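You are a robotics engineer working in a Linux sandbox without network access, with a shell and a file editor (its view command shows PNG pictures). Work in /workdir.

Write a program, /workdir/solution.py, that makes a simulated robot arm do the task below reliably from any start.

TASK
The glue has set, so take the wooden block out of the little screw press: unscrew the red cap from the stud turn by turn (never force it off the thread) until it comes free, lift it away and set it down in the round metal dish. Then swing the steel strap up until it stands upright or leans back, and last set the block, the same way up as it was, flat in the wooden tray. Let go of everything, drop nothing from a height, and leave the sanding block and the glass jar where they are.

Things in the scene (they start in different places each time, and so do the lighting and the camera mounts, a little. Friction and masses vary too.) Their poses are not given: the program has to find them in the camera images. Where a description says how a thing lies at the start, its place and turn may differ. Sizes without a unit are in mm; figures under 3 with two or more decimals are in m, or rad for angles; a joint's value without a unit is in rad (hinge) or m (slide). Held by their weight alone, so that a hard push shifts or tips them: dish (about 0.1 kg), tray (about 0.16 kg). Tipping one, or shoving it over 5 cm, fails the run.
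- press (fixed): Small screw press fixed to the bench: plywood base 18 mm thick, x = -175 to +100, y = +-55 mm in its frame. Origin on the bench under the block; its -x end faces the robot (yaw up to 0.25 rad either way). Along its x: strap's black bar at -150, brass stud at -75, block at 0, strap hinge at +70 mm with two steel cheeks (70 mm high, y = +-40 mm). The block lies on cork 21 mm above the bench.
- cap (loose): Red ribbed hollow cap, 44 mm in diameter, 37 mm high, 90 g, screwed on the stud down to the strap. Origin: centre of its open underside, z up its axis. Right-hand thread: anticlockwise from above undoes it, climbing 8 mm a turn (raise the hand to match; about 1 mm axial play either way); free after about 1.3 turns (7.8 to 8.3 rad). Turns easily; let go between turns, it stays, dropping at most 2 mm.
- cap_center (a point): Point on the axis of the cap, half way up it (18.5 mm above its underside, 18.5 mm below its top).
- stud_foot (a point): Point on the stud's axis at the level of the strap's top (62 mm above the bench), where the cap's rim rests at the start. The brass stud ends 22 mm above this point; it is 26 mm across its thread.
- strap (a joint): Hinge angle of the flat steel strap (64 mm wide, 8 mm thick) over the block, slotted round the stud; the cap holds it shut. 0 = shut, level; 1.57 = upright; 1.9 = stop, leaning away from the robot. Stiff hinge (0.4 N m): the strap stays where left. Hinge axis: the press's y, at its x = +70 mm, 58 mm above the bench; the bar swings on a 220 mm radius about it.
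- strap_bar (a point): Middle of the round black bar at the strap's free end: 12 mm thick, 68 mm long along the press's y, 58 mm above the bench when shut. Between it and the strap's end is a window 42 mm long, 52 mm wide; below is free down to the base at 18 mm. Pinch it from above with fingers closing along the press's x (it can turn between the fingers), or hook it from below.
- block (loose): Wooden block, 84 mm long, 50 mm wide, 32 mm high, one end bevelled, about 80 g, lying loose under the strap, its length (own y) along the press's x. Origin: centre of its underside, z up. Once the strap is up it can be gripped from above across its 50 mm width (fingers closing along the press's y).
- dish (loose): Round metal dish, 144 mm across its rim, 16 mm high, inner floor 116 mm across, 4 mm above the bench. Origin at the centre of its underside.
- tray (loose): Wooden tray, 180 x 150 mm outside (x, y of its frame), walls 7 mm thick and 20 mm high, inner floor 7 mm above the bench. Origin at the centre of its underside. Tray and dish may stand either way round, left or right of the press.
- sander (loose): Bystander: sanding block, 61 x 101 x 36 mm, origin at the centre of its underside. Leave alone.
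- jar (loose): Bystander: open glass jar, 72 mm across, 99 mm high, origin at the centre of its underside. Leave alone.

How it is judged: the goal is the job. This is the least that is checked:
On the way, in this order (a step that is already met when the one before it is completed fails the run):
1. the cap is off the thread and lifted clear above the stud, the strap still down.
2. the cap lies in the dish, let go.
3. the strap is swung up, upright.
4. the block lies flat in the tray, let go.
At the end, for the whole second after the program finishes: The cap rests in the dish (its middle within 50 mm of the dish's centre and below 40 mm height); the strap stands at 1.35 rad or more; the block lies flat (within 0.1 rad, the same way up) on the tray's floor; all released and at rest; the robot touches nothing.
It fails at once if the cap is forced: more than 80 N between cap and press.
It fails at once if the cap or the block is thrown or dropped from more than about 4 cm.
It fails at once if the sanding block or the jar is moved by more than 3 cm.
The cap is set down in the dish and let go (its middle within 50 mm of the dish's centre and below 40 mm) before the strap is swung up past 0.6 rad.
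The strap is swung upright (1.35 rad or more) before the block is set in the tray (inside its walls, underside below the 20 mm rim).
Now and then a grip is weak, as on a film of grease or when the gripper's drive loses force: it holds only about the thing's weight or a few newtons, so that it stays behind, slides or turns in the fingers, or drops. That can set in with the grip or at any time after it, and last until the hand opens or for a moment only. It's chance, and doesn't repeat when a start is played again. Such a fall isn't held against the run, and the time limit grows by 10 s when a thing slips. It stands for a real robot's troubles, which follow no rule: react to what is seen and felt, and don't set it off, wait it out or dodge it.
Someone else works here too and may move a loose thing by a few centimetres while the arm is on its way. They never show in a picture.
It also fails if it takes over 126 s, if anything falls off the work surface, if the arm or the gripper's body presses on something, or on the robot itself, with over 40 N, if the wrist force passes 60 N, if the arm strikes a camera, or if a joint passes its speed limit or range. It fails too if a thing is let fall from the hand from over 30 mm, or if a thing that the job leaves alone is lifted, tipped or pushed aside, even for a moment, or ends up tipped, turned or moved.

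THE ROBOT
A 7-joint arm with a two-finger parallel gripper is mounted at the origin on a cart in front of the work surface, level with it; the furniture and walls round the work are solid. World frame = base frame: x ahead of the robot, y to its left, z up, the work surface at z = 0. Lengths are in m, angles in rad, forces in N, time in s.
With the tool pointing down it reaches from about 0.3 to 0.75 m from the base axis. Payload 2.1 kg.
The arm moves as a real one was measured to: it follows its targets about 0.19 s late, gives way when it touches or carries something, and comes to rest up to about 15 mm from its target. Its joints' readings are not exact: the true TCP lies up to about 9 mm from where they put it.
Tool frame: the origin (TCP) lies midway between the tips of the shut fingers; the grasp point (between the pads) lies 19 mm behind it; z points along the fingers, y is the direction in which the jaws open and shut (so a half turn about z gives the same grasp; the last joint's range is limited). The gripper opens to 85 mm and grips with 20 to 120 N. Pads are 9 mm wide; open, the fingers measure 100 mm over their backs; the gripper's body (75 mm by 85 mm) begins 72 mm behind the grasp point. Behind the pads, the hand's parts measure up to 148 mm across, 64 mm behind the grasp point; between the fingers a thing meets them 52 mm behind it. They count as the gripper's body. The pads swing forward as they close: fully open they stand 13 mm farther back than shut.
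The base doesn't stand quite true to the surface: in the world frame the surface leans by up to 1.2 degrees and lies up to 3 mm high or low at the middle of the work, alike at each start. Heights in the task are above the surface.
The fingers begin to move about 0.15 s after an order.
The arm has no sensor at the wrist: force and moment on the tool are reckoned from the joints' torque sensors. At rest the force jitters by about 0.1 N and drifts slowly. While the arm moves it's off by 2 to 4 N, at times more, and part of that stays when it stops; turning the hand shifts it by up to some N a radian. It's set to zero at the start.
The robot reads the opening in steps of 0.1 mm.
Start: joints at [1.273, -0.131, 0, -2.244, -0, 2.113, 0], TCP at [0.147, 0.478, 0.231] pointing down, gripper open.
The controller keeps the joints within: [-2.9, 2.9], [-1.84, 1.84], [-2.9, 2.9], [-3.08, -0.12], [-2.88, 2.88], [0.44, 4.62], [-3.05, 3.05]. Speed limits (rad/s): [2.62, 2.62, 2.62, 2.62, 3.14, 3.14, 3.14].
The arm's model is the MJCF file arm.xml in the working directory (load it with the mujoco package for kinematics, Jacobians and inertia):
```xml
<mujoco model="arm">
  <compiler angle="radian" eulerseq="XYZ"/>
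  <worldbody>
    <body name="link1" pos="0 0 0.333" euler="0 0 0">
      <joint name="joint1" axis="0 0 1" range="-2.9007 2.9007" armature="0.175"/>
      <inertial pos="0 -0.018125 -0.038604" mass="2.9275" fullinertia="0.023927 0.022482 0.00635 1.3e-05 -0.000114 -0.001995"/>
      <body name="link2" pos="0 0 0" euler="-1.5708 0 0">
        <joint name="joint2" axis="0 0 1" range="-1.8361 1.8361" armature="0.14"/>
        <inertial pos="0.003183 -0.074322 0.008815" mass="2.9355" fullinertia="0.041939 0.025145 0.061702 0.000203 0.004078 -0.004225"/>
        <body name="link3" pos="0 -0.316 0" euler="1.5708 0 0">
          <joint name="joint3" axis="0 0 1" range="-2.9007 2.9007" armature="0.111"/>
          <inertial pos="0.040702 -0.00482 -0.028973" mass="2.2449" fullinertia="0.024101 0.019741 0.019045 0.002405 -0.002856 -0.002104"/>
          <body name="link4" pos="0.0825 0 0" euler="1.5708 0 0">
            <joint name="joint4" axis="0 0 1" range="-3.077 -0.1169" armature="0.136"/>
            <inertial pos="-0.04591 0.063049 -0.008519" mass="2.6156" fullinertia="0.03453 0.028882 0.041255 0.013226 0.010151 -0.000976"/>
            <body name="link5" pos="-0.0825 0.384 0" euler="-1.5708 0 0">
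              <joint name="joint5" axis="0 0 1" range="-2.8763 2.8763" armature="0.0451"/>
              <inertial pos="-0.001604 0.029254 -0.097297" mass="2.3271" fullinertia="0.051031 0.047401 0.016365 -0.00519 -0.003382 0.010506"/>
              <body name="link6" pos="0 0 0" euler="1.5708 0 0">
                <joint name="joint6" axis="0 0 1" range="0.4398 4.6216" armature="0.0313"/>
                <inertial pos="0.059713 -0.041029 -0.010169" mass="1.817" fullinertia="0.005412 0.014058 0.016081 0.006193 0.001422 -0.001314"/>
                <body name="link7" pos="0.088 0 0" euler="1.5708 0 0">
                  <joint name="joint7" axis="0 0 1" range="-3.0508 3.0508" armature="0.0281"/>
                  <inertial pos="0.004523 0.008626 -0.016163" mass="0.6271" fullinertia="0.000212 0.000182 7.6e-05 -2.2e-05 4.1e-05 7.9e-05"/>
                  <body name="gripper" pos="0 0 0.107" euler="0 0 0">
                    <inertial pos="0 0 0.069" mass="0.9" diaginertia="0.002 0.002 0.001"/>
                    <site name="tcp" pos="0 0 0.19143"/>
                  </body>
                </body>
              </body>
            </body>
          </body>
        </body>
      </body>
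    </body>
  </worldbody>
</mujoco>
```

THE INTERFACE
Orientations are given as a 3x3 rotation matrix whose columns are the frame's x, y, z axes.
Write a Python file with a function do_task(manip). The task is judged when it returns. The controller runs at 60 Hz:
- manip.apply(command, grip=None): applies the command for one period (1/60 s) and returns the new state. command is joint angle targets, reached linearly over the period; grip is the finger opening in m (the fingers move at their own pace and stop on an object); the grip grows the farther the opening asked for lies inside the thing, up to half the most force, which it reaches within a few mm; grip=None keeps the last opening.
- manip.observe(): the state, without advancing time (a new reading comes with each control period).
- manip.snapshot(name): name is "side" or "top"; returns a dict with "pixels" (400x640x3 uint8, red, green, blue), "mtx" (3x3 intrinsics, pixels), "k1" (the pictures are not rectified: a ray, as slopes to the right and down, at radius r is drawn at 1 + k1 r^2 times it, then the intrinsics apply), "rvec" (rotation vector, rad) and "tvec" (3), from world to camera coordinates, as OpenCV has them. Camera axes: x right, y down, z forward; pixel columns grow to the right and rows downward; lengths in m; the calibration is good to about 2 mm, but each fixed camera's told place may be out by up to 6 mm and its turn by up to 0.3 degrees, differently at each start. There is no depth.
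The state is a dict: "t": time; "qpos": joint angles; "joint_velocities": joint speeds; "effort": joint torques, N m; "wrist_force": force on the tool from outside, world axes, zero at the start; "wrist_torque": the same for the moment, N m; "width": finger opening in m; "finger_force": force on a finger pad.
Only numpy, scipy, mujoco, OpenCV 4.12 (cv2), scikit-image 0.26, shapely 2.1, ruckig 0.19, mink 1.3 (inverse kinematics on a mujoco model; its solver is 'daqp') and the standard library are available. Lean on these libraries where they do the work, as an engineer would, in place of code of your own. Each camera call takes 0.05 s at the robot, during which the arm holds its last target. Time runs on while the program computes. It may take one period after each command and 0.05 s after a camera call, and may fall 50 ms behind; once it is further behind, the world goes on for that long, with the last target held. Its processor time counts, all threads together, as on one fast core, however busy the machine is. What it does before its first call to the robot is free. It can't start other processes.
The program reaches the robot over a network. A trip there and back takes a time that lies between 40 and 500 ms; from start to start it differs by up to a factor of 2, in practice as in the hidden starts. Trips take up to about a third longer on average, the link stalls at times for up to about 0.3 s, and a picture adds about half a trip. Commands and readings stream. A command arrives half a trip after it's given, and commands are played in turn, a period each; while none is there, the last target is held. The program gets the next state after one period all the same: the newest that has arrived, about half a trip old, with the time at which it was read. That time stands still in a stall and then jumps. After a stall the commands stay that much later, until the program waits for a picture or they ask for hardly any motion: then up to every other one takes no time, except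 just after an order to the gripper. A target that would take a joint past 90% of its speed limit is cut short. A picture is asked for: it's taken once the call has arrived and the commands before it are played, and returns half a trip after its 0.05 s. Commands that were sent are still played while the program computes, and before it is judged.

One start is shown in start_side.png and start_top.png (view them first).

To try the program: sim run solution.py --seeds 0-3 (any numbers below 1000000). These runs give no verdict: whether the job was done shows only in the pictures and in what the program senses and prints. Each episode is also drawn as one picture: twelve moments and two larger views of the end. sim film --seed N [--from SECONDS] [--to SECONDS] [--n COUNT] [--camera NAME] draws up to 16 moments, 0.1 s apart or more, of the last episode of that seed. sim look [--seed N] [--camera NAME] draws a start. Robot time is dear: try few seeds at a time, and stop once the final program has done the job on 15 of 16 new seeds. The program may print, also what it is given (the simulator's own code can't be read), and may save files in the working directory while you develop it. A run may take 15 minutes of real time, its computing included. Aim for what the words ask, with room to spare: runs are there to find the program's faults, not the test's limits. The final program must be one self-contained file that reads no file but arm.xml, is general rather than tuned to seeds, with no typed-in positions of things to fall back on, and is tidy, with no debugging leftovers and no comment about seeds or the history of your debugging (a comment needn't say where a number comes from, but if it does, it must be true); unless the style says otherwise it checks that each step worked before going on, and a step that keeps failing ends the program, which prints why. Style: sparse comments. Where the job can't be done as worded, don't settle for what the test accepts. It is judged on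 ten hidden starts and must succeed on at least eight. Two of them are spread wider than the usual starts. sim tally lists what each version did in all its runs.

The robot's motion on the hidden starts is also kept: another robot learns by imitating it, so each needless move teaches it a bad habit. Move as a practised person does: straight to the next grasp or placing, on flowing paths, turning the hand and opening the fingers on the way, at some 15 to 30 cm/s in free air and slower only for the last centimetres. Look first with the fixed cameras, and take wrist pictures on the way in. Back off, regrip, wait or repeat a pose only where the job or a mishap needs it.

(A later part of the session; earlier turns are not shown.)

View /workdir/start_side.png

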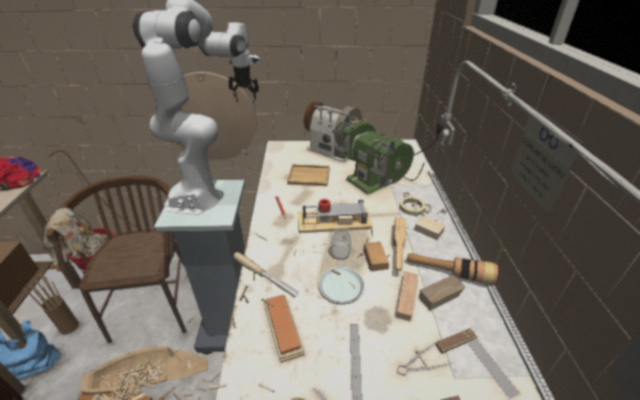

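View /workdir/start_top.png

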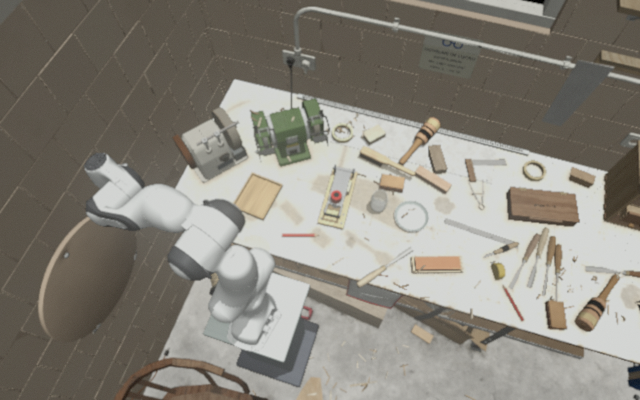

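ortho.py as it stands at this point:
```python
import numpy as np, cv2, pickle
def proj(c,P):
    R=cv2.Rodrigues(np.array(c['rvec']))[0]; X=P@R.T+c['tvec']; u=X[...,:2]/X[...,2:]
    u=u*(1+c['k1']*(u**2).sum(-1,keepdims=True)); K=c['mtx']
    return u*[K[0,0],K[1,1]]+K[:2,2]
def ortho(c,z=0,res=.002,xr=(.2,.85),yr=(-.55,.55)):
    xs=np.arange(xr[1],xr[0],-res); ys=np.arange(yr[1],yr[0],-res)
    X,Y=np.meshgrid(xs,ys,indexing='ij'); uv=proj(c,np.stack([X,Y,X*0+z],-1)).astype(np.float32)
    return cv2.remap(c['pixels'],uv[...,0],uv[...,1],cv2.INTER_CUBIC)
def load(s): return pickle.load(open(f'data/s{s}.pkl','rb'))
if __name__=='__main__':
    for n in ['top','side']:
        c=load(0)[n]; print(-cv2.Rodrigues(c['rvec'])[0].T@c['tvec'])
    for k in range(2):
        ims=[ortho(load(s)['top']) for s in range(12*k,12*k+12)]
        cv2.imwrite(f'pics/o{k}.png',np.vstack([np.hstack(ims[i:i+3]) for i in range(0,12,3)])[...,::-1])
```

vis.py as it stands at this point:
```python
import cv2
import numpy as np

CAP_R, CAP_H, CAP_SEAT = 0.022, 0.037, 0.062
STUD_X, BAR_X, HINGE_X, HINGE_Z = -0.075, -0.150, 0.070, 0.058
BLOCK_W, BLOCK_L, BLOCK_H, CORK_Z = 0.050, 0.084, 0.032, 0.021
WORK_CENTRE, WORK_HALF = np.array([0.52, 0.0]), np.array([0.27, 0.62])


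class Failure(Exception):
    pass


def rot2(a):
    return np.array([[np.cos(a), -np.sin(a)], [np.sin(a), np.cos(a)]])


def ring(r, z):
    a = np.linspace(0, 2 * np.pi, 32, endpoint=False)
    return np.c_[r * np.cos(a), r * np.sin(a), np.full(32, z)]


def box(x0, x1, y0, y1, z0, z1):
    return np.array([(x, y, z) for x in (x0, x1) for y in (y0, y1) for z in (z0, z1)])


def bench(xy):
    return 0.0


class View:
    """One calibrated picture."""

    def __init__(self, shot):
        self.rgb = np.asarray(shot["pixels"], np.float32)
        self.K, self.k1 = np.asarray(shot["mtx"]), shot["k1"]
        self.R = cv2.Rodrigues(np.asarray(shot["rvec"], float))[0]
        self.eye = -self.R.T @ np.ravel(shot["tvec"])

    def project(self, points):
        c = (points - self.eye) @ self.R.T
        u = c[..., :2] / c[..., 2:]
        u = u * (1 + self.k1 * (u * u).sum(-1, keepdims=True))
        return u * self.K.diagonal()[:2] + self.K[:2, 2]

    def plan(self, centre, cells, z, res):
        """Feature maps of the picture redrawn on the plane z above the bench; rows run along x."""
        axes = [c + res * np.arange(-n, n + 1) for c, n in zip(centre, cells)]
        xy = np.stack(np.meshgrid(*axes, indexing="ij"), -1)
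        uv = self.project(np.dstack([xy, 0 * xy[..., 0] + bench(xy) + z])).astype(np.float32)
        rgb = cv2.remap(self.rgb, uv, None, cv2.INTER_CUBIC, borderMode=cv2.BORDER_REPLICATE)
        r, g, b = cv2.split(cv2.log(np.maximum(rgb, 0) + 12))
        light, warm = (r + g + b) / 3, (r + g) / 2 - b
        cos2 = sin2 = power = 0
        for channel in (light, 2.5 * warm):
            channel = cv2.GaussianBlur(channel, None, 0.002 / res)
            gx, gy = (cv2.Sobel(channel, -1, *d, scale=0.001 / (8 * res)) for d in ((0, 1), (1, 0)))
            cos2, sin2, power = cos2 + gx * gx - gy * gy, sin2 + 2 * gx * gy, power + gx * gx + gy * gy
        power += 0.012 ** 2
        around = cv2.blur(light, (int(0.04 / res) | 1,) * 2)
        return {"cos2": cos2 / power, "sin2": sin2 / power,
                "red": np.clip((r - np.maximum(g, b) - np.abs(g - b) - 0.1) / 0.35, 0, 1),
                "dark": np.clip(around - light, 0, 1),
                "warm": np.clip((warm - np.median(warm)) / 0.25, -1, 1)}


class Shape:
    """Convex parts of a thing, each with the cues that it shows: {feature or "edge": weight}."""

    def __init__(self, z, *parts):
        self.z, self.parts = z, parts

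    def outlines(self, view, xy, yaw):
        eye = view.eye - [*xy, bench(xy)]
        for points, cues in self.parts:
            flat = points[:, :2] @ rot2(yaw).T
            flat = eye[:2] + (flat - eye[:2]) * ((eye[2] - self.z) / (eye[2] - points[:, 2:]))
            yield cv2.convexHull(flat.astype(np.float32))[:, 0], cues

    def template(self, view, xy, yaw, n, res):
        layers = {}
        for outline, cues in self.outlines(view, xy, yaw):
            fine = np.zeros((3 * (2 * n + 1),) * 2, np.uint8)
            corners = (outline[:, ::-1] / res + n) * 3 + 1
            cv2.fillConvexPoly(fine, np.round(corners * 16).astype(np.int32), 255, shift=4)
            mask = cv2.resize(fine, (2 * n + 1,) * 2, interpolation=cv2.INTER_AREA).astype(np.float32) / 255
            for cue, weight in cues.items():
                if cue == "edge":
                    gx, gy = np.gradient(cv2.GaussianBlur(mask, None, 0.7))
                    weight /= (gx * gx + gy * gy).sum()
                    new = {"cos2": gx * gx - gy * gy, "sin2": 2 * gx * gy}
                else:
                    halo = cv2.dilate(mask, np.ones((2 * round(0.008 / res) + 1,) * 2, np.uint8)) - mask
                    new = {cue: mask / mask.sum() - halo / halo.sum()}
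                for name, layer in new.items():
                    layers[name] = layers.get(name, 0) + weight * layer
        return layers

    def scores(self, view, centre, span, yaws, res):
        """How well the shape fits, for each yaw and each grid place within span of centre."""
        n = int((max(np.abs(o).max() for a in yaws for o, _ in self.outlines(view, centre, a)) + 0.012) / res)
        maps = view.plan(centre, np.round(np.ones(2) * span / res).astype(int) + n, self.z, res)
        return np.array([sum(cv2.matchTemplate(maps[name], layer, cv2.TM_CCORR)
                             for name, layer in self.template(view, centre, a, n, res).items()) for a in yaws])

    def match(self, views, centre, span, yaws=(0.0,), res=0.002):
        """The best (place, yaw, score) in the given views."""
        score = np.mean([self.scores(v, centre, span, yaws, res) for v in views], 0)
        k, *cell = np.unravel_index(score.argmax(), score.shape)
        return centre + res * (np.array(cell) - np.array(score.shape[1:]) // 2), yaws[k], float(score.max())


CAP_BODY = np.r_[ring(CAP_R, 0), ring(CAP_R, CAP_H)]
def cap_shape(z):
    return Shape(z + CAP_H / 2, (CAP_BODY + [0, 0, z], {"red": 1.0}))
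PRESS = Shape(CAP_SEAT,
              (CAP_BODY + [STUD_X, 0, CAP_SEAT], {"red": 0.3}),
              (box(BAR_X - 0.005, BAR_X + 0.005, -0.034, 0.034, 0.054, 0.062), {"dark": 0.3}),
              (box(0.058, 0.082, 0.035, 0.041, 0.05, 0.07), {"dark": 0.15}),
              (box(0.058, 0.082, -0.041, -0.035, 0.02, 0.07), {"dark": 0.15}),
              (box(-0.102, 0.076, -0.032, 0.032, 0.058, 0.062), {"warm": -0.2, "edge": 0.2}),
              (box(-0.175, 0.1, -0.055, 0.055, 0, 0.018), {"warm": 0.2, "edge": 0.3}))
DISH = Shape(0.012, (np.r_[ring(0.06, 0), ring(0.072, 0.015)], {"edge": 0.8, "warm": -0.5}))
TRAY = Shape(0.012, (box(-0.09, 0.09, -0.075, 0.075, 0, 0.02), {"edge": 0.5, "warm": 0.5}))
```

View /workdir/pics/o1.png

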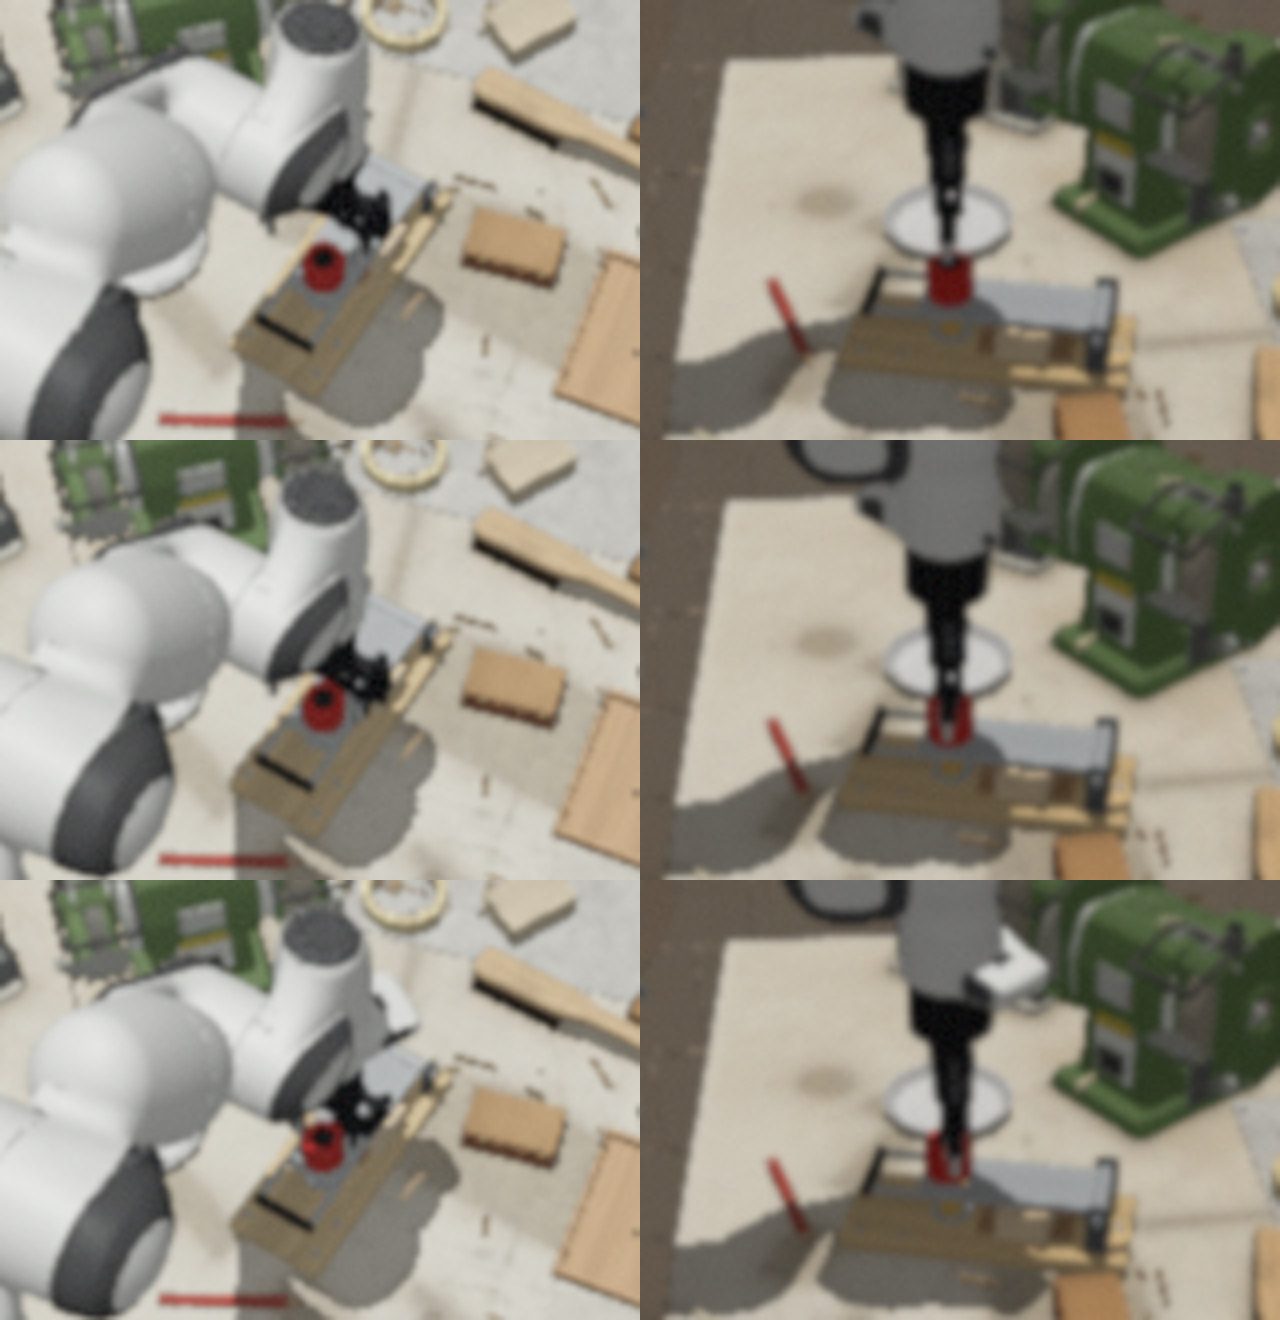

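```bash
cd /workdir; cat > tj.py <<'E'
from vis import *
from ortho import load
cv2.setNumThreads(1)
for cues in [{"edge":1.0,"warm":-0.5},{"edge":1.0,"warm":-1.0},{"edge":1.0,"warm":-1.0,"dark":1.0}]:
  JAR=Shape(0.05,(np.r_[ring(.036,0),ring(.036,.08),ring(.031,.099)],cues)); print(cues)
  for s in range(24):
    d=load(s); V=[View(d['top']),View(d['side'])]
    sc=np.mean([cv2.dilate(JAR.scores(v,WORK_CENTRE+[0,-.3],np.array([.27,.4]),[0],.005)[0],np.ones((3,3))) for v in V],0)
    o=[]
    for k in range(2):
        i,j=np.unravel_index(sc.argmax(),sc.shape); o.append('%.3f %.3f %.2f'%(.52+.005*(i-sc.shape[0]//2),-.3+.005*(j-sc.shape[1]//2),sc.max())); cv2.circle(sc,(int(j),int(i)),10,0,-1)
    print(s,*o,sep=' | ',end='\n' if s%2 else '     ')
E
python3 tj.py
```

```text
{'edge': 1.0, 'warm': -0.5}
0 | 0.725 0.095 0.49 | 0.520 -0.585 0.42     1 | 0.635 -0.485 0.47 | 0.570 -0.200 0.46
2 | 0.730 0.095 0.44 | 0.625 -0.120 0.44     3 | 0.705 0.095 0.48 | 0.535 -0.545 0.44
4 | 0.620 -0.470 0.48 | 0.695 0.095 0.45     5 | 0.620 -0.560 0.49 | 0.725 0.095 0.48
6 | 0.665 -0.425 0.46 | 0.705 -0.225 0.37     7 | 0.645 -0.445 0.47 | 0.725 0.095 0.46
8 | 0.595 -0.225 0.45 | 0.705 0.095 0.44     9 | 0.725 0.095 0.54 | 0.620 -0.145 0.45
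10 | 0.640 -0.155 0.42 | 0.595 -0.480 0.37     11 | 0.695 0.095 0.47 | 0.630 -0.415 0.37
12 | 0.725 0.095 0.50 | 0.645 -0.470 0.45     13 | 0.610 -0.490 0.44 | 0.730 0.095 0.43
14 | 0.505 -0.215 0.45 | 0.620 -0.470 0.43     15 | 0.660 -0.425 0.39 | 0.605 -0.075 0.37
16 | 0.645 -0.420 0.54 | 0.705 0.095 0.48     17 | 0.670 -0.420 0.47 | 0.695 0.095 0.37
18 | 0.650 -0.445 0.50 | 0.625 -0.145 0.41     19 | 0.655 -0.455 0.51 | 0.570 -0.195 0.47
20 | 0.615 -0.155 0.48 | 0.650 -0.450 0.46     21 | 0.660 -0.445 0.37 | 0.655 -0.150 0.37
22 | 0.625 -0.470 0.55 | 0.725 0.095 0.47     23 | 0.725 0.090 0.54 | 0.605 -0.225 0.45
{'edge': 1.0, 'warm': -1.0}
0 | 0.590 -0.140 0.60 | 0.730 0.095 0.59     1 | 0.570 -0.195 0.64 | 0.635 -0.485 0.57
2 | 0.625 -0.120 0.61 | 0.575 -0.110 0.56     3 | 0.705 0.095 0.63 | 0.600 -0.200 0.56
4 | 0.695 0.095 0.60 | 0.615 -0.105 0.57     5 | 0.725 0.095 0.58 | 0.590 -0.115 0.56
6 | 0.665 -0.425 0.56 | 0.575 -0.120 0.50     7 | 0.600 -0.145 0.59 | 0.725 0.095 0.54
8 | 0.595 -0.225 0.63 | 0.545 -0.220 0.57     9 | 0.730 0.095 0.68 | 0.620 -0.145 0.59
10 | 0.640 -0.155 0.60 | 0.590 -0.145 0.52     11 | 0.695 0.095 0.64 | 0.555 -0.080 0.51
12 | 0.725 0.095 0.61 | 0.695 -0.245 0.58     13 | 0.595 -0.220 0.58 | 0.545 -0.205 0.50
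14 | 0.515 -0.210 0.62 | 0.565 -0.205 0.59     15 | 0.560 -0.070 0.54 | 0.610 -0.075 0.50
16 | 0.700 0.095 0.63 | 0.645 -0.420 0.62     17 | 0.675 -0.430 0.62 | 0.600 -0.125 0.54
18 | 0.650 -0.445 0.61 | 0.625 -0.145 0.60     19 | 0.580 -0.195 0.64 | 0.660 -0.460 0.59
20 | 0.625 -0.150 0.69 | 0.695 0.095 0.63     21 | 0.645 -0.150 0.54 | 0.735 0.095 0.46
22 | 0.625 -0.470 0.64 | 0.575 -0.210 0.58     23 | 0.605 -0.225 0.66 | 0.725 0.090 0.64
{'edge': 1.0, 'warm': -1.0, 'dark': 1.0}
0 | 0.730 0.095 0.56 | 0.590 -0.140 0.56     1 | 0.570 -0.195 0.65 | 0.635 -0.485 0.53
2 | 0.630 -0.115 0.60 | 0.575 -0.110 0.53     3 | 0.705 0.095 0.61 | 0.600 -0.200 0.55
4 | 0.695 0.095 0.57 | 0.620 -0.470 0.57     5 | 0.620 -0.560 0.58 | 0.725 0.095 0.56
6 | 0.665 -0.425 0.55 | 0.625 -0.130 0.50     7 | 0.645 -0.445 0.57 | 0.605 -0.135 0.56
8 | 0.595 -0.225 0.59 | 0.545 -0.220 0.56     9 | 0.730 0.095 0.64 | 0.610 -0.145 0.58
10 | 0.640 -0.155 0.60 | 0.590 -0.145 0.51     11 | 0.695 0.095 0.60 | 0.555 -0.085 0.48
12 | 0.725 0.095 0.59 | 0.700 -0.240 0.55     13 | 0.595 -0.215 0.57 | 0.610 -0.490 0.51
14 | 0.515 -0.210 0.61 | 0.565 -0.205 0.57     15 | 0.560 -0.070 0.51 | 0.610 -0.075 0.49
16 | 0.640 -0.420 0.63 | 0.700 0.095 0.60     17 | 0.675 -0.430 0.60 | 0.600 -0.125 0.52
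18 | 0.650 -0.445 0.63 | 0.625 -0.145 0.59     19 | 0.580 -0.195 0.64 | 0.655 -0.455 0.60
20 | 0.625 -0.150 0.66 | 0.695 0.095 0.62     21 | 0.650 -0.150 0.53 | 0.600 -0.140 0.45
22 | 0.625 -0.470 0.68 | 0.575 -0.210 0.57     23 | 0.605 -0.225 0.67 | 0.725 0.090 0.62
```

```bash
cd /workdir; python3 - <<'E'
v=open('vis.py').read()
body=v[v.index('def rot2'):v.index('CAP_BODY =')]
head='''"""Take the glued block out of the screw press: cap to the dish, strap up, block to the tray."""
import cv2
import mink
import mujoco
import numpy as np
import ruckig
import shapely
from scipy.spatial.transform import Rotation

DT = 1 / 60
CAP_R, CAP_H, CAP_SEAT, STUD_TOP = 0.022, 0.037, 0.062, 0.084
CLIMB, FREE_TURN = 0.008 / (2 * np.pi), 8.3
STUD_X, BAR_X, HINGE_X, HINGE_Z = -0.075, -0.150, 0.070, 0.058
BLOCK_W, BLOCK_L, BLOCK_H, CORK_Z, BASE_Z = 0.050, 0.084, 0.032, 0.021, 0.018
DISH_FLOOR, TRAY_FLOOR, JAR_H = 0.004, 0.007, 0.099
WORK_CENTRE, WORK_HALF = np.array([0.5, 0.0]), np.array([0.27, 0.62])  # the bench within reach
FAST, SLOW, TURN_RATE, WRIST_RANGE = 0.28, 0.10, 2.0, 2.9
UP = np.array([0, 0, 1.0, 0, 0])


class Failure(Exception):
    pass


'''
tail='''CAP_UPRIGHT = np.r_[ring(CAP_R, -CAP_H / 2), ring(CAP_R, CAP_H / 2)]
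SEATED_Z = CAP_SEAT + CAP_H / 2
PRESS = Shape(CAP_SEAT,
              (CAP_UPRIGHT + [STUD_X, 0, SEATED_Z], {"red": 0.3}),
              (box(BAR_X - 0.005, BAR_X + 0.005, -0.034, 0.034, 0.054, 0.062), {"dark": 0.3}),
              (box(0.058, 0.082, 0.035, 0.041, 0.05, 0.07), {"dark": 0.15}),
              (box(0.058, 0.082, -0.041, -0.035, 0.02, 0.07), {"dark": 0.15}),
              (box(-0.102, 0.076, -0.032, 0.032, 0.058, 0.062), {"warm": -0.2, "edge": 0.2}),
              (box(-0.175, 0.1, -0.055, 0.055, 0, BASE_Z), {"warm": 0.2, "edge": 0.3}))
DISH = Shape(0.012, (np.r_[ring(0.06, 0), ring(0.072, 0.015)], {"edge": 0.8, "warm": -0.5}))
TRAY = Shape(0.012, (box(-0.09, 0.09, -0.075, 0.075, 0, 0.02), {"edge": 0.5, "warm": 0.5}))
JAR = Shape(0.05, (np.r_[ring(0.036, 0), ring(0.036, 0.08), ring(0.031, JAR_H)], {"edge": 1.0, "warm": -0.5}))


def cap_shape(middle, lying=False):
    body = CAP_UPRIGHT[:, ::-1] if lying else CAP_UPRIGHT
    return Shape(middle, (body + [0, 0, middle], {"red": 1.0}))


def block_shape(floor):
    w, l, top = BLOCK_W / 2, BLOCK_L / 2, floor + BLOCK_H
    return Shape(top, (box(-l, l, -w, w, top, top), {"edge": 0.5}), (box(-l, l, -w, w, floor, top), {"edge": 0.5}))


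def profile(length, speed, accel):
    """A smooth run from 0 to 1, one value per period, and the periods it takes to get up to speed."""
    request = ruckig.InputParameter(1)
    request.current_position, request.target_position = [0.0], [1.0]
    request.max_velocity = [float(np.min(speed / length))]
    request.max_acceleration = [float(np.min(accel / length))]
    request.max_jerk = [6 * request.max_acceleration[0]]
    run = ruckig.Trajectory(1)
    ruckig.Ruckig(1).calculate(request, run)
    n = int(np.ceil(run.duration / DT))
    done = np.array([run.at_time(t)[0][0] for t in np.linspace(0, run.duration, n + 1)])
    rate = np.diff(done)
    return done[1:], int(np.argmax(rate > 0.98 * rate.max()))


class Arm:
    """Streams hand poses (x, y, z, yaw, tilt); tilt leans the downward hand about tilt_axis."""

    def __init__(self, manip):
        model = mujoco.MjModel.from_xml_path("arm.xml")
        self.goal, self.sensed = mink.Configuration(model), mink.Configuration(model)
        self.reach = mink.FrameTask("tcp", "site", 1.0, 0.5, lm_damping=0.1)
        self.elbow = mink.PostureTask(model, cost=[0, 0, 0.03, 0, 0, 0, 0])
        self.elbow.set_target(np.zeros(7))
        self.limits = [mink.ConfigurationLimit(model, min_distance_from_limits=0.06),
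                       mink.VelocityLimit(model, {f"joint{j}": 2.0 if j < 5 else 2.6 for j in range(1, 8)})]
        self.manip, self.state = manip, manip.observe()
        self.goal.update(self.state["qpos"])
        self.tilt_axis, self.opening, self.trip = np.array([0.0, 1.0, 0.0]), 0.085, 0.5
        place, axes = self.hand()
        self.pose = np.r_[place, np.arctan2(axes[1, 0], axes[0, 0]), 0.0]

    def hand(self):
        self.sensed.update(self.state["qpos"])
        site = self.sensed.data.site("tcp")
        return site.xpos.copy(), site.xmat.reshape(3, 3).copy()

    def pads(self, depth=0.012):
        place, axes = self.hand()
        return place - depth * axes[:, 2]

    def holds(self, width):
        return self.state["width"] > 0.7 * width

    def step(self, pose):
        turn = Rotation.from_rotvec(pose[4] * self.tilt_axis) * Rotation.from_euler("xz", [np.pi, pose[3]])
        self.reach.set_target(mink.SE3(np.r_[np.roll(turn.as_quat(), 1), pose[:3]]))
        rate = mink.solve_ik(self.goal, [self.reach, self.elbow], DT, "daqp", damping=1e-5, limits=self.limits)
        self.goal.integrate_inplace(rate, DT)
        self.pose = np.array(pose)
        self.state = self.manip.apply(self.goal.q, self.opening)

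    def follow(self, poses, until=None):
        """Play the poses; True if until() cut them short."""
        for pose in poses:
            self.step(pose)
            if until and until():
                return True
        return False

    def wait(self, seconds, until=None):
        return self.follow([self.pose] * int(seconds / DT), until)

    def path(self, *legs):
        """Straight legs (pose, speed); each sets off while the last slows down, which rounds the corners."""
        poses, last, slowing = self.pose[None], self.pose, 0
        for pose, speed in legs:
            change = np.asarray(pose) - last
            length = np.array([np.linalg.norm(change[:3]), abs(change[3]), abs(change[4])]) + 1e-4
            done, rising = profile(length, np.array([speed, TURN_RATE, 0.8]), np.array([0.7, 5.0, 2.0]))
            poses = np.r_[poses, np.tile(last, (len(done) - min(slowing, rising), 1))]
            poses[-len(done):] += done[:, None] * change
            last, slowing = np.asarray(pose), rising
        return poses[1:]

    def move(self, *legs, until=None):
        return self.follow(self.path(*legs), until)

    def grip(self, width):
        """Close on a thing of about this width; True if it is there."""
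        self.opening = max(0.0, 0.7 * width - 0.008)
        self.wait(self.trip + 1.2, lambda: self.state["finger_force"] > 30 or not self.holds(width))
        self.wait(0.08)
        return self.holds(width)

    def release(self, opening):
        """Open the fingers while taking the load off the arm, so that it does not spring."""
        self.opening = opening
        self.follow(np.linspace(self.pose, np.r_[self.hand()[0], self.pose[3:]], 12))
        self.wait(0.15)

    def yaws(self, xy):
        """The least and greatest yaw that the wrist allows over xy."""
        return np.arctan2(xy[1], xy[0]) + np.array([-WRIST_RANGE, WRIST_RANGE])

    def nearest_yaw(self, xy, yaw):
        low, high = self.yaws(xy)
        options = np.arange(low + (yaw - low) % np.pi, high, np.pi)
        return options[np.abs(options - self.pose[3]).argmin()]


class Job:
    def __init__(self, manip):
        self.manip, self.arm = manip, Arm(manip)
        self.shift = {"top": np.zeros(3), "side": np.zeros(3)}

    def look(self, name):
        view = View(self.manip.snapshot(name))
        view.eye += self.shift[name]
        return view

    def on_press(self, x, z):
        xy = self.stud + rot2(self.yaw)[:, 0] * (x - STUD_X)
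        return np.r_[xy, bench(xy) + z]

    def find_press(self):
        top = self.look("top")
        before = self.manip.observe()["t"]
        self.first = {"top": top, "side": self.look("side")}
        self.arm.trip = np.clip((self.manip.observe()["t"] - before) / 1.5, 0.2, 0.7)
        views, seated = list(self.first.values()), cap_shape(SEATED_Z)
        cap = seated.match(views, WORK_CENTRE, WORK_HALF, res=0.006)[0]
        origin, yaw, _ = PRESS.match([top], cap - [STUD_X, 0], 0.04, np.arange(-0.42, 0.43, 0.06), 0.005)
        fits = [PRESS.match([v], origin, 0.028, yaw + np.arange(-0.045, 0.05, 0.015)) for v in views]
        if max(score for _, _, score in fits) < 0.5:
            raise Failure("the press with its cap is not to be seen")
        self.yaw = np.mean([a for _, a, _ in fits])
        self.seen = {name: xy + STUD_X * rot2(a)[:, 0] for name, (xy, a, _) in zip(self.first, fits)}
        # The side camera is the better judge across its line of sight.
        self.set_stud(self.seen["top"] + [0.7, 0.4] * (self.seen["side"] - self.seen["top"]))

    def set_stud(self, xy):
        """Fix the stud's place, and shift both cameras so that they agree with it."""
        self.stud = xy
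        for name, view in self.first.items():
            shift = np.r_[xy - self.seen[name], 0.0]
            view.eye += shift - self.shift[name]
            self.shift[name] = shift

    def turn_cap(self, angle):
        """One stroke. The jaws stay centred on the cap, so their track shows where the stud is."""
        arm = self.arm
        rows, sides = list(0.5 * np.eye(2)), list(0.5 * self.stud)

        def feel():
            if arm.state["finger_force"] > 30 and abs(arm.state["joint_velocities"][6]) > 0.1:
                jaws = arm.hand()[1][:2, 1]
                rows.append(jaws)
                sides.append(jaws @ arm.pads()[:2])
            return not arm.holds(2 * CAP_R)

        start = np.r_[arm.pads()[:2], arm.pose[2:]]
        ...
'''
open('base.py','w').write(head+body+tail[:tail.index('    def turn_cap')])
E
cat > job.py <<'E'
    def turn_cap(self, angle):
        """One stroke up the thread; returns the track of the pads and of the direction of the jaws."""
        arm, track = self.arm, []

        def feel():
            if arm.state["finger_force"] > 30:
                track.append((arm.pads()[:2], arm.hand()[1][:2, 1]))
            return not arm.holds(2 * CAP_R)

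        jaws = arm.hand()[1][:2, 1]
        axis = self.stud + jaws * (jaws @ (arm.pads()[:2] - self.stud))
        start = np.r_[axis, arm.pose[2:]]
        arm.move((start, SLOW), (start + [0, 0, CLIMB * angle, angle, 0], SLOW), until=feel)
        arm.wait(0.15, feel)
        if len(track) > 60:
            pads, jaws = np.swapaxes(track, 0, 1)
            miss = ((pads - axis) * jaws).sum(1)
            self.set_stud(axis + np.linalg.solve(jaws.T @ jaws + np.eye(2), jaws.T @ miss))
            print("stud", self.stud, self.shift)

    def set_down(self, z):
        arm = self.arm
        rest = arm.state["wrist_force"][2]
        touch = lambda: arm.state["wrist_force"][2] > rest + 2.5
        low = np.r_[self.target, z, arm.pose[3:]]
        r = arm.move((low, 0.15), (low - 0.035 * UP, 0.02), until=touch)
        print("touch", r, arm.state["t"], arm.hand()[0], z, arm.pose)

    def run(self):
        arm = self.arm
        self.find_press()
        print("stud", self.stud, self.yaw, arm.trip)
        at = np.r_[self.on_press(STUD_X, CAP_SEAT + 0.012), arm.yaws(self.stud)[0], 0]
        arm.move((at + 0.07 * UP, FAST), (at, SLOW))
        arm.wait(0.1)
        print(arm.grip(0.044), arm.state["width"], arm.hand()[0])
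        self.turn_cap(3.2)
        z = arm.pose[2]
        arm.release(0.075)
        views = [self.look(n) for n in self.first]
        dish = DISH.match(views, WORK_CENTRE, WORK_HALF, res=0.005)
        tray = TRAY.match(views, WORK_CENTRE, WORK_HALF, np.arange(-1.4, 1.7, 0.2), 0.006)
        print(dish, tray)
        arm.move((np.r_[self.stud, z, at[3:]], SLOW))
        print(arm.grip(0.044), arm.state["width"], arm.hand()[0])
        self.turn_cap(5.75)
        z = arm.hand()[0][2]
        arm.move((arm.pose + 0.018 * UP, SLOW))
        if not arm.wait(1.2, lambda: arm.hand()[0][2] > z + 0.008):
            raise Failure("stuck")
        arm.move((arm.pose + 0.04 * UP, FAST), (np.r_[dish[0], 0.135, np.clip(arm.pose[3], *arm.yaws(dish[0])), 0], FAST))
        dish = DISH.match([self.look("side")], dish[0], 0.07)
        self.look("top")
        print(dish)
        self.target = dish[0]
        self.set_down(0.016)
        arm.release(0.065)
        bar = np.r_[self.on_press(BAR_X, HINGE_Z - 0.015), 0, 0]
        bar[3] = arm.nearest_yaw(bar, self.yaw + np.pi / 2)
        path = arm.path((arm.pose + 0.1 * UP, FAST), (bar + 0.07 * UP, FAST), (bar, SLOW))
        arm.follow(path[:50])
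        arm.opening = 0.045
        arm.follow(path[50:])
        arm.wait(0.1)
        print(arm.grip(0.012), arm.state["width"], arm.hand()[0], bar)
        poses = []
        for s in profile(np.array(0.22 * 1.88), 0.16, 0.4)[0]:
            a = 1.88 * s
            tilt = -0.4 * s * s
            poses.append(np.r_[self.on_press(HINGE_X - 0.22 * np.cos(a) - 0.015 * np.sin(tilt), HINGE_Z + 0.22 * np.sin(a) - 0.015 * np.cos(tilt)), bar[3], tilt])
        arm.tilt_axis = np.r_[rot2(self.yaw)[:, 1], 0]
        arm.follow(poses)
        arm.wait(0.7)
        d = arm.pads(0.015) - self.on_press(HINGE_X, HINGE_Z)
        print("angle", np.arctan2(d[2], -d[:2] @ rot2(self.yaw)[:, 0]), np.linalg.norm(d), arm.state["width"])
        arm.release(0.045)
        views = [self.look(n) for n in self.first]
        at = np.r_[self.on_press(0, CORK_Z + 0.012), bar[3], 0]
        out = arm.pose - np.r_[0.05 * arm.hand()[1][:, 2], 0, 0]
        arm.opening = 0.072
        arm.move((out, FAST), (np.r_[self.on_press(-0.01, 0.24), bar[3], 0], FAST), (at + 0.07 * UP, FAST))
        views = [self.look(n) for n in self.first]
        arm.move((at, SLOW))
        arm.wait(0.1)
        print(arm.grip(0.05), arm.state["width"], arm.hand()[0], at)
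        arm.move((at + 0.1 * UP, FAST), (np.r_[tray[0], 0.135, bar[3], 0], FAST))
        tray = TRAY.match([self.look("side")], tray[0], 0.07, tray[1] + np.arange(-0.3, 0.31, 0.1), 0.003)
        self.look("top")
        print(tray)
        self.target = tray[0]
        self.set_down(0.019)
        arm.release(0.07)
        arm.move((arm.pose + 0.09 * UP, FAST))
        views = [self.look(n) for n in self.first]


def do_task(manip):
    cv2.setNumThreads(1)
    try:
        Job(manip).run()
    except Failure as why:
        print("Stopped:", why)
E
cat > rec.py <<'E'

_do_task = do_task
class _Rec:
    def __init__(s, m): s.m=m; s.L=[]; s.S=[]
    def observe(s): return s.m.observe()
    def apply(s, q, grip=None):
        st=s.m.apply(q, grip); s.L.append(dict(st,cmd=np.array(q),grip=grip)); return st
    def snapshot(s, n):
        x=s.m.snapshot(n); s.S.append(dict(x,name=n,t=s.m.observe()['t'])); return x
def do_task(manip):
    import pickle, time
    np.set_printoptions(precision=4,suppress=True,linewidth=200)
    r=_Rec(manip)
    try: _do_task(r)
    finally:
        f='/workdir/data/r_%d.pkl'%time.time_ns(); pickle.dump((r.L,r.S),open(f,'wb')); print(f)
E
cat > go.sh <<'E'
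#!/bin/bash
# go.sh seeds [extra file]: run solution.py with recording
cat solution.py rec.py $2 > dev.py; sim run dev.py --seeds $1 > log.txt
python3 - <<'P'
import re,os
t=open('log.txt').read()
for m in re.finditer(r'seed (\d+): .*?(/workdir/data/r_\d+.pkl)',t,re.S): os.rename(m[2],'data/run%s.pkl'%m[1])
P
grep -v data/r_ log.txt; cat log.txt >> alllog.txt
E
chmod +x go.sh; cat base.py job.py > solution.py; ./go.sh 0-2
```

```text
seed 0: ran (43.28 s, 0.26 s of it while the program computed)
  peaks (forces smoothed over 0.04 s; joint_speed as a share of its limit): {'wrist_N': 10.65, 'joint_speed': 0.66}
  printed:
    stud [ 0.4877 -0.1069] -0.2475 0.3
    True 0.040296 [ 0.4864 -0.1103  0.0758]
    stud [ 0.4922 -0.1095] {'top': array([-0.0009, -0.0013,  0.    ]), 'side': array([ 0.0068, -0.0044,  0.    ])}
    (array([ 0.29, -0.15]), 0.0, 0.28172773122787476) (array([ 0.542, -0.444]), np.float64(-2.220446049250313e-16), 0.6434295177459717)
    True 0.040985999999999995 [ 0.4986 -0.1107  0.0788]
    stud [ 0.4949 -0.1106] {'top': array([ 0.0018, -0.0025,  0.    ]), 'side': array([ 0.0095, -0.0056,  0.    ])}
    (array([ 0.3  , -0.164]), 0.0, 0.30913233757019043)
    touch True 21.4833 [ 0.2966 -0.159   0.0118] 0.016 [ 0.3    -0.164   0.0015  2.4227  0.    ]
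    True 0.008694 [ 0.4209 -0.0932  0.0442] [ 0.4222 -0.0923  0.043   1.3233  0.    ]
    angle 1.8315926584787834 0.2317398098556251 0.008003999999999999
    True 0.04761 [ 0.5666 -0.1314  0.036 ] [ 0.5676 -0.129   0.033   1.3233  0.    ]
    (array([ 0.548, -0.453]), np.float64(-0.1000000000000002), 0.8101611137390137)
    touch True 39.725 [ 0.5418 -0.4441  0.0193] 0.019 [ 0.548  -0.453   0.0091  1.3233  0.    ]
seed 1: ran (46.05 s, 0.26 s of it while the program computed)
  peaks (forces smoothed over 0.04 s; joint_speed as a share of its limit): {'wrist_N': 17.84, 'joint_speed': 0.65}
  printed:
    stud [ 0.5085 -0.2123] 0.22499999999999992 0.3833333333333333
    True 0.040572 [ 0.506  -0.2196  0.0769]
    stud [ 0.5107 -0.2193] {'top': array([ 0.0078, -0.0126,  0.    ]), 'side': array([-0.0002,  0.0014,  0.    ])}
    (array([ 0.545, -0.395]), 0.0, 0.706923246383667) (array([0.416, 0.168]), np.float64(1.5999999999999992), 0.33387887477874756)
    True 0.040847999999999995 [ 0.5162 -0.2217  0.0798]
    stud [ 0.5132 -0.2209] {'top': array([ 0.0104, -0.0142,  0.    ]), 'side': array([ 0.0024, -0.0002,  0.    ])}
    (array([ 0.551, -0.399]), 0.0, 0.8192931413650513)
    touch True 22.4333 [ 0.5428 -0.3942  0.0166] 0.016 [ 0.551  -0.399   0.0068  2.2728  0.    ]
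    True 0.008556 [ 0.4392 -0.2363  0.0437] [ 0.4401 -0.2376  0.043   1.7958  0.    ]
    angle 1.8205500774769883 0.23125038722520264 0.008003999999999999
    True 0.047334 [ 0.5857 -0.2036  0.0364] [ 0.5864 -0.2042  0.033   1.7958  0.    ]
    (array([0.464, 0.162]), np.float64(1.3999999999999992), 0.4479094445705414)
    touch True 42.1917 [0.4542 0.1626 0.0257] 0.019 [0.464  0.162  0.0094 1.7958 0.    ]
seed 2: ran (44.75 s, 0.25 s of it while the program computed)
  peaks (forces smoothed over 0.04 s; joint_speed as a share of its limit): {'wrist_N': 14.3, 'joint_speed': 0.64}; upsets: ['dish was moved 19 mm at 5.2 s']
  printed:
    stud [ 0.5152 -0.0981] -0.195 0.31666666666666665
    True 0.0414 [ 0.5151 -0.1056  0.0775]
    stud [ 0.515  -0.1048] {'top': array([-0.0044, -0.0044,  0.    ]), 'side': array([ 0.0016, -0.0104,  0.    ])}
    (array([ 0.48, -0.29]), 0.0, 0.6895186901092529) (array([0.416, 0.198]), np.float64(-2.220446049250313e-16), 0.4090387523174286)
    True 0.0414 [ 0.5179 -0.1074  0.0798]
    stud [ 0.5184 -0.1067] {'top': array([-0.001 , -0.0062,  0.    ]), 'side': array([ 0.005 , -0.0122,  0.    ])}
    (array([ 0.482, -0.296]), 0.0, 0.8349107503890991)
    touch True 21.8 [ 0.4775 -0.2918  0.0157] 0.016 [ 0.482  -0.296   0.0061  2.3565  0.    ]
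    True 0.008832 [ 0.4427 -0.0921  0.0437] [ 0.4448 -0.0922  0.043   1.3758  0.    ]
    angle 1.8301123306621438 0.23056190821033268 0.008142
    True 0.04761 [ 0.591  -0.1243  0.0362] [ 0.592  -0.1212  0.033   1.3758  0.    ]
    (array([0.419, 0.204]), np.float64(-1.6653345369377348e-16), 0.7672162055969238)
    touch True 40.975 [0.4169 0.1983 0.0238] 0.019 [0.419  0.204  0.0094 1.3758 0.    ]
seed 0 drawn, picture: /workdir/pics/film_28_0.png
seed 1 drawn, picture: /workdir/pics/film_28_1.png
seed 2 drawn, picture: /workdir/pics/film_28_2.png
3 run
```

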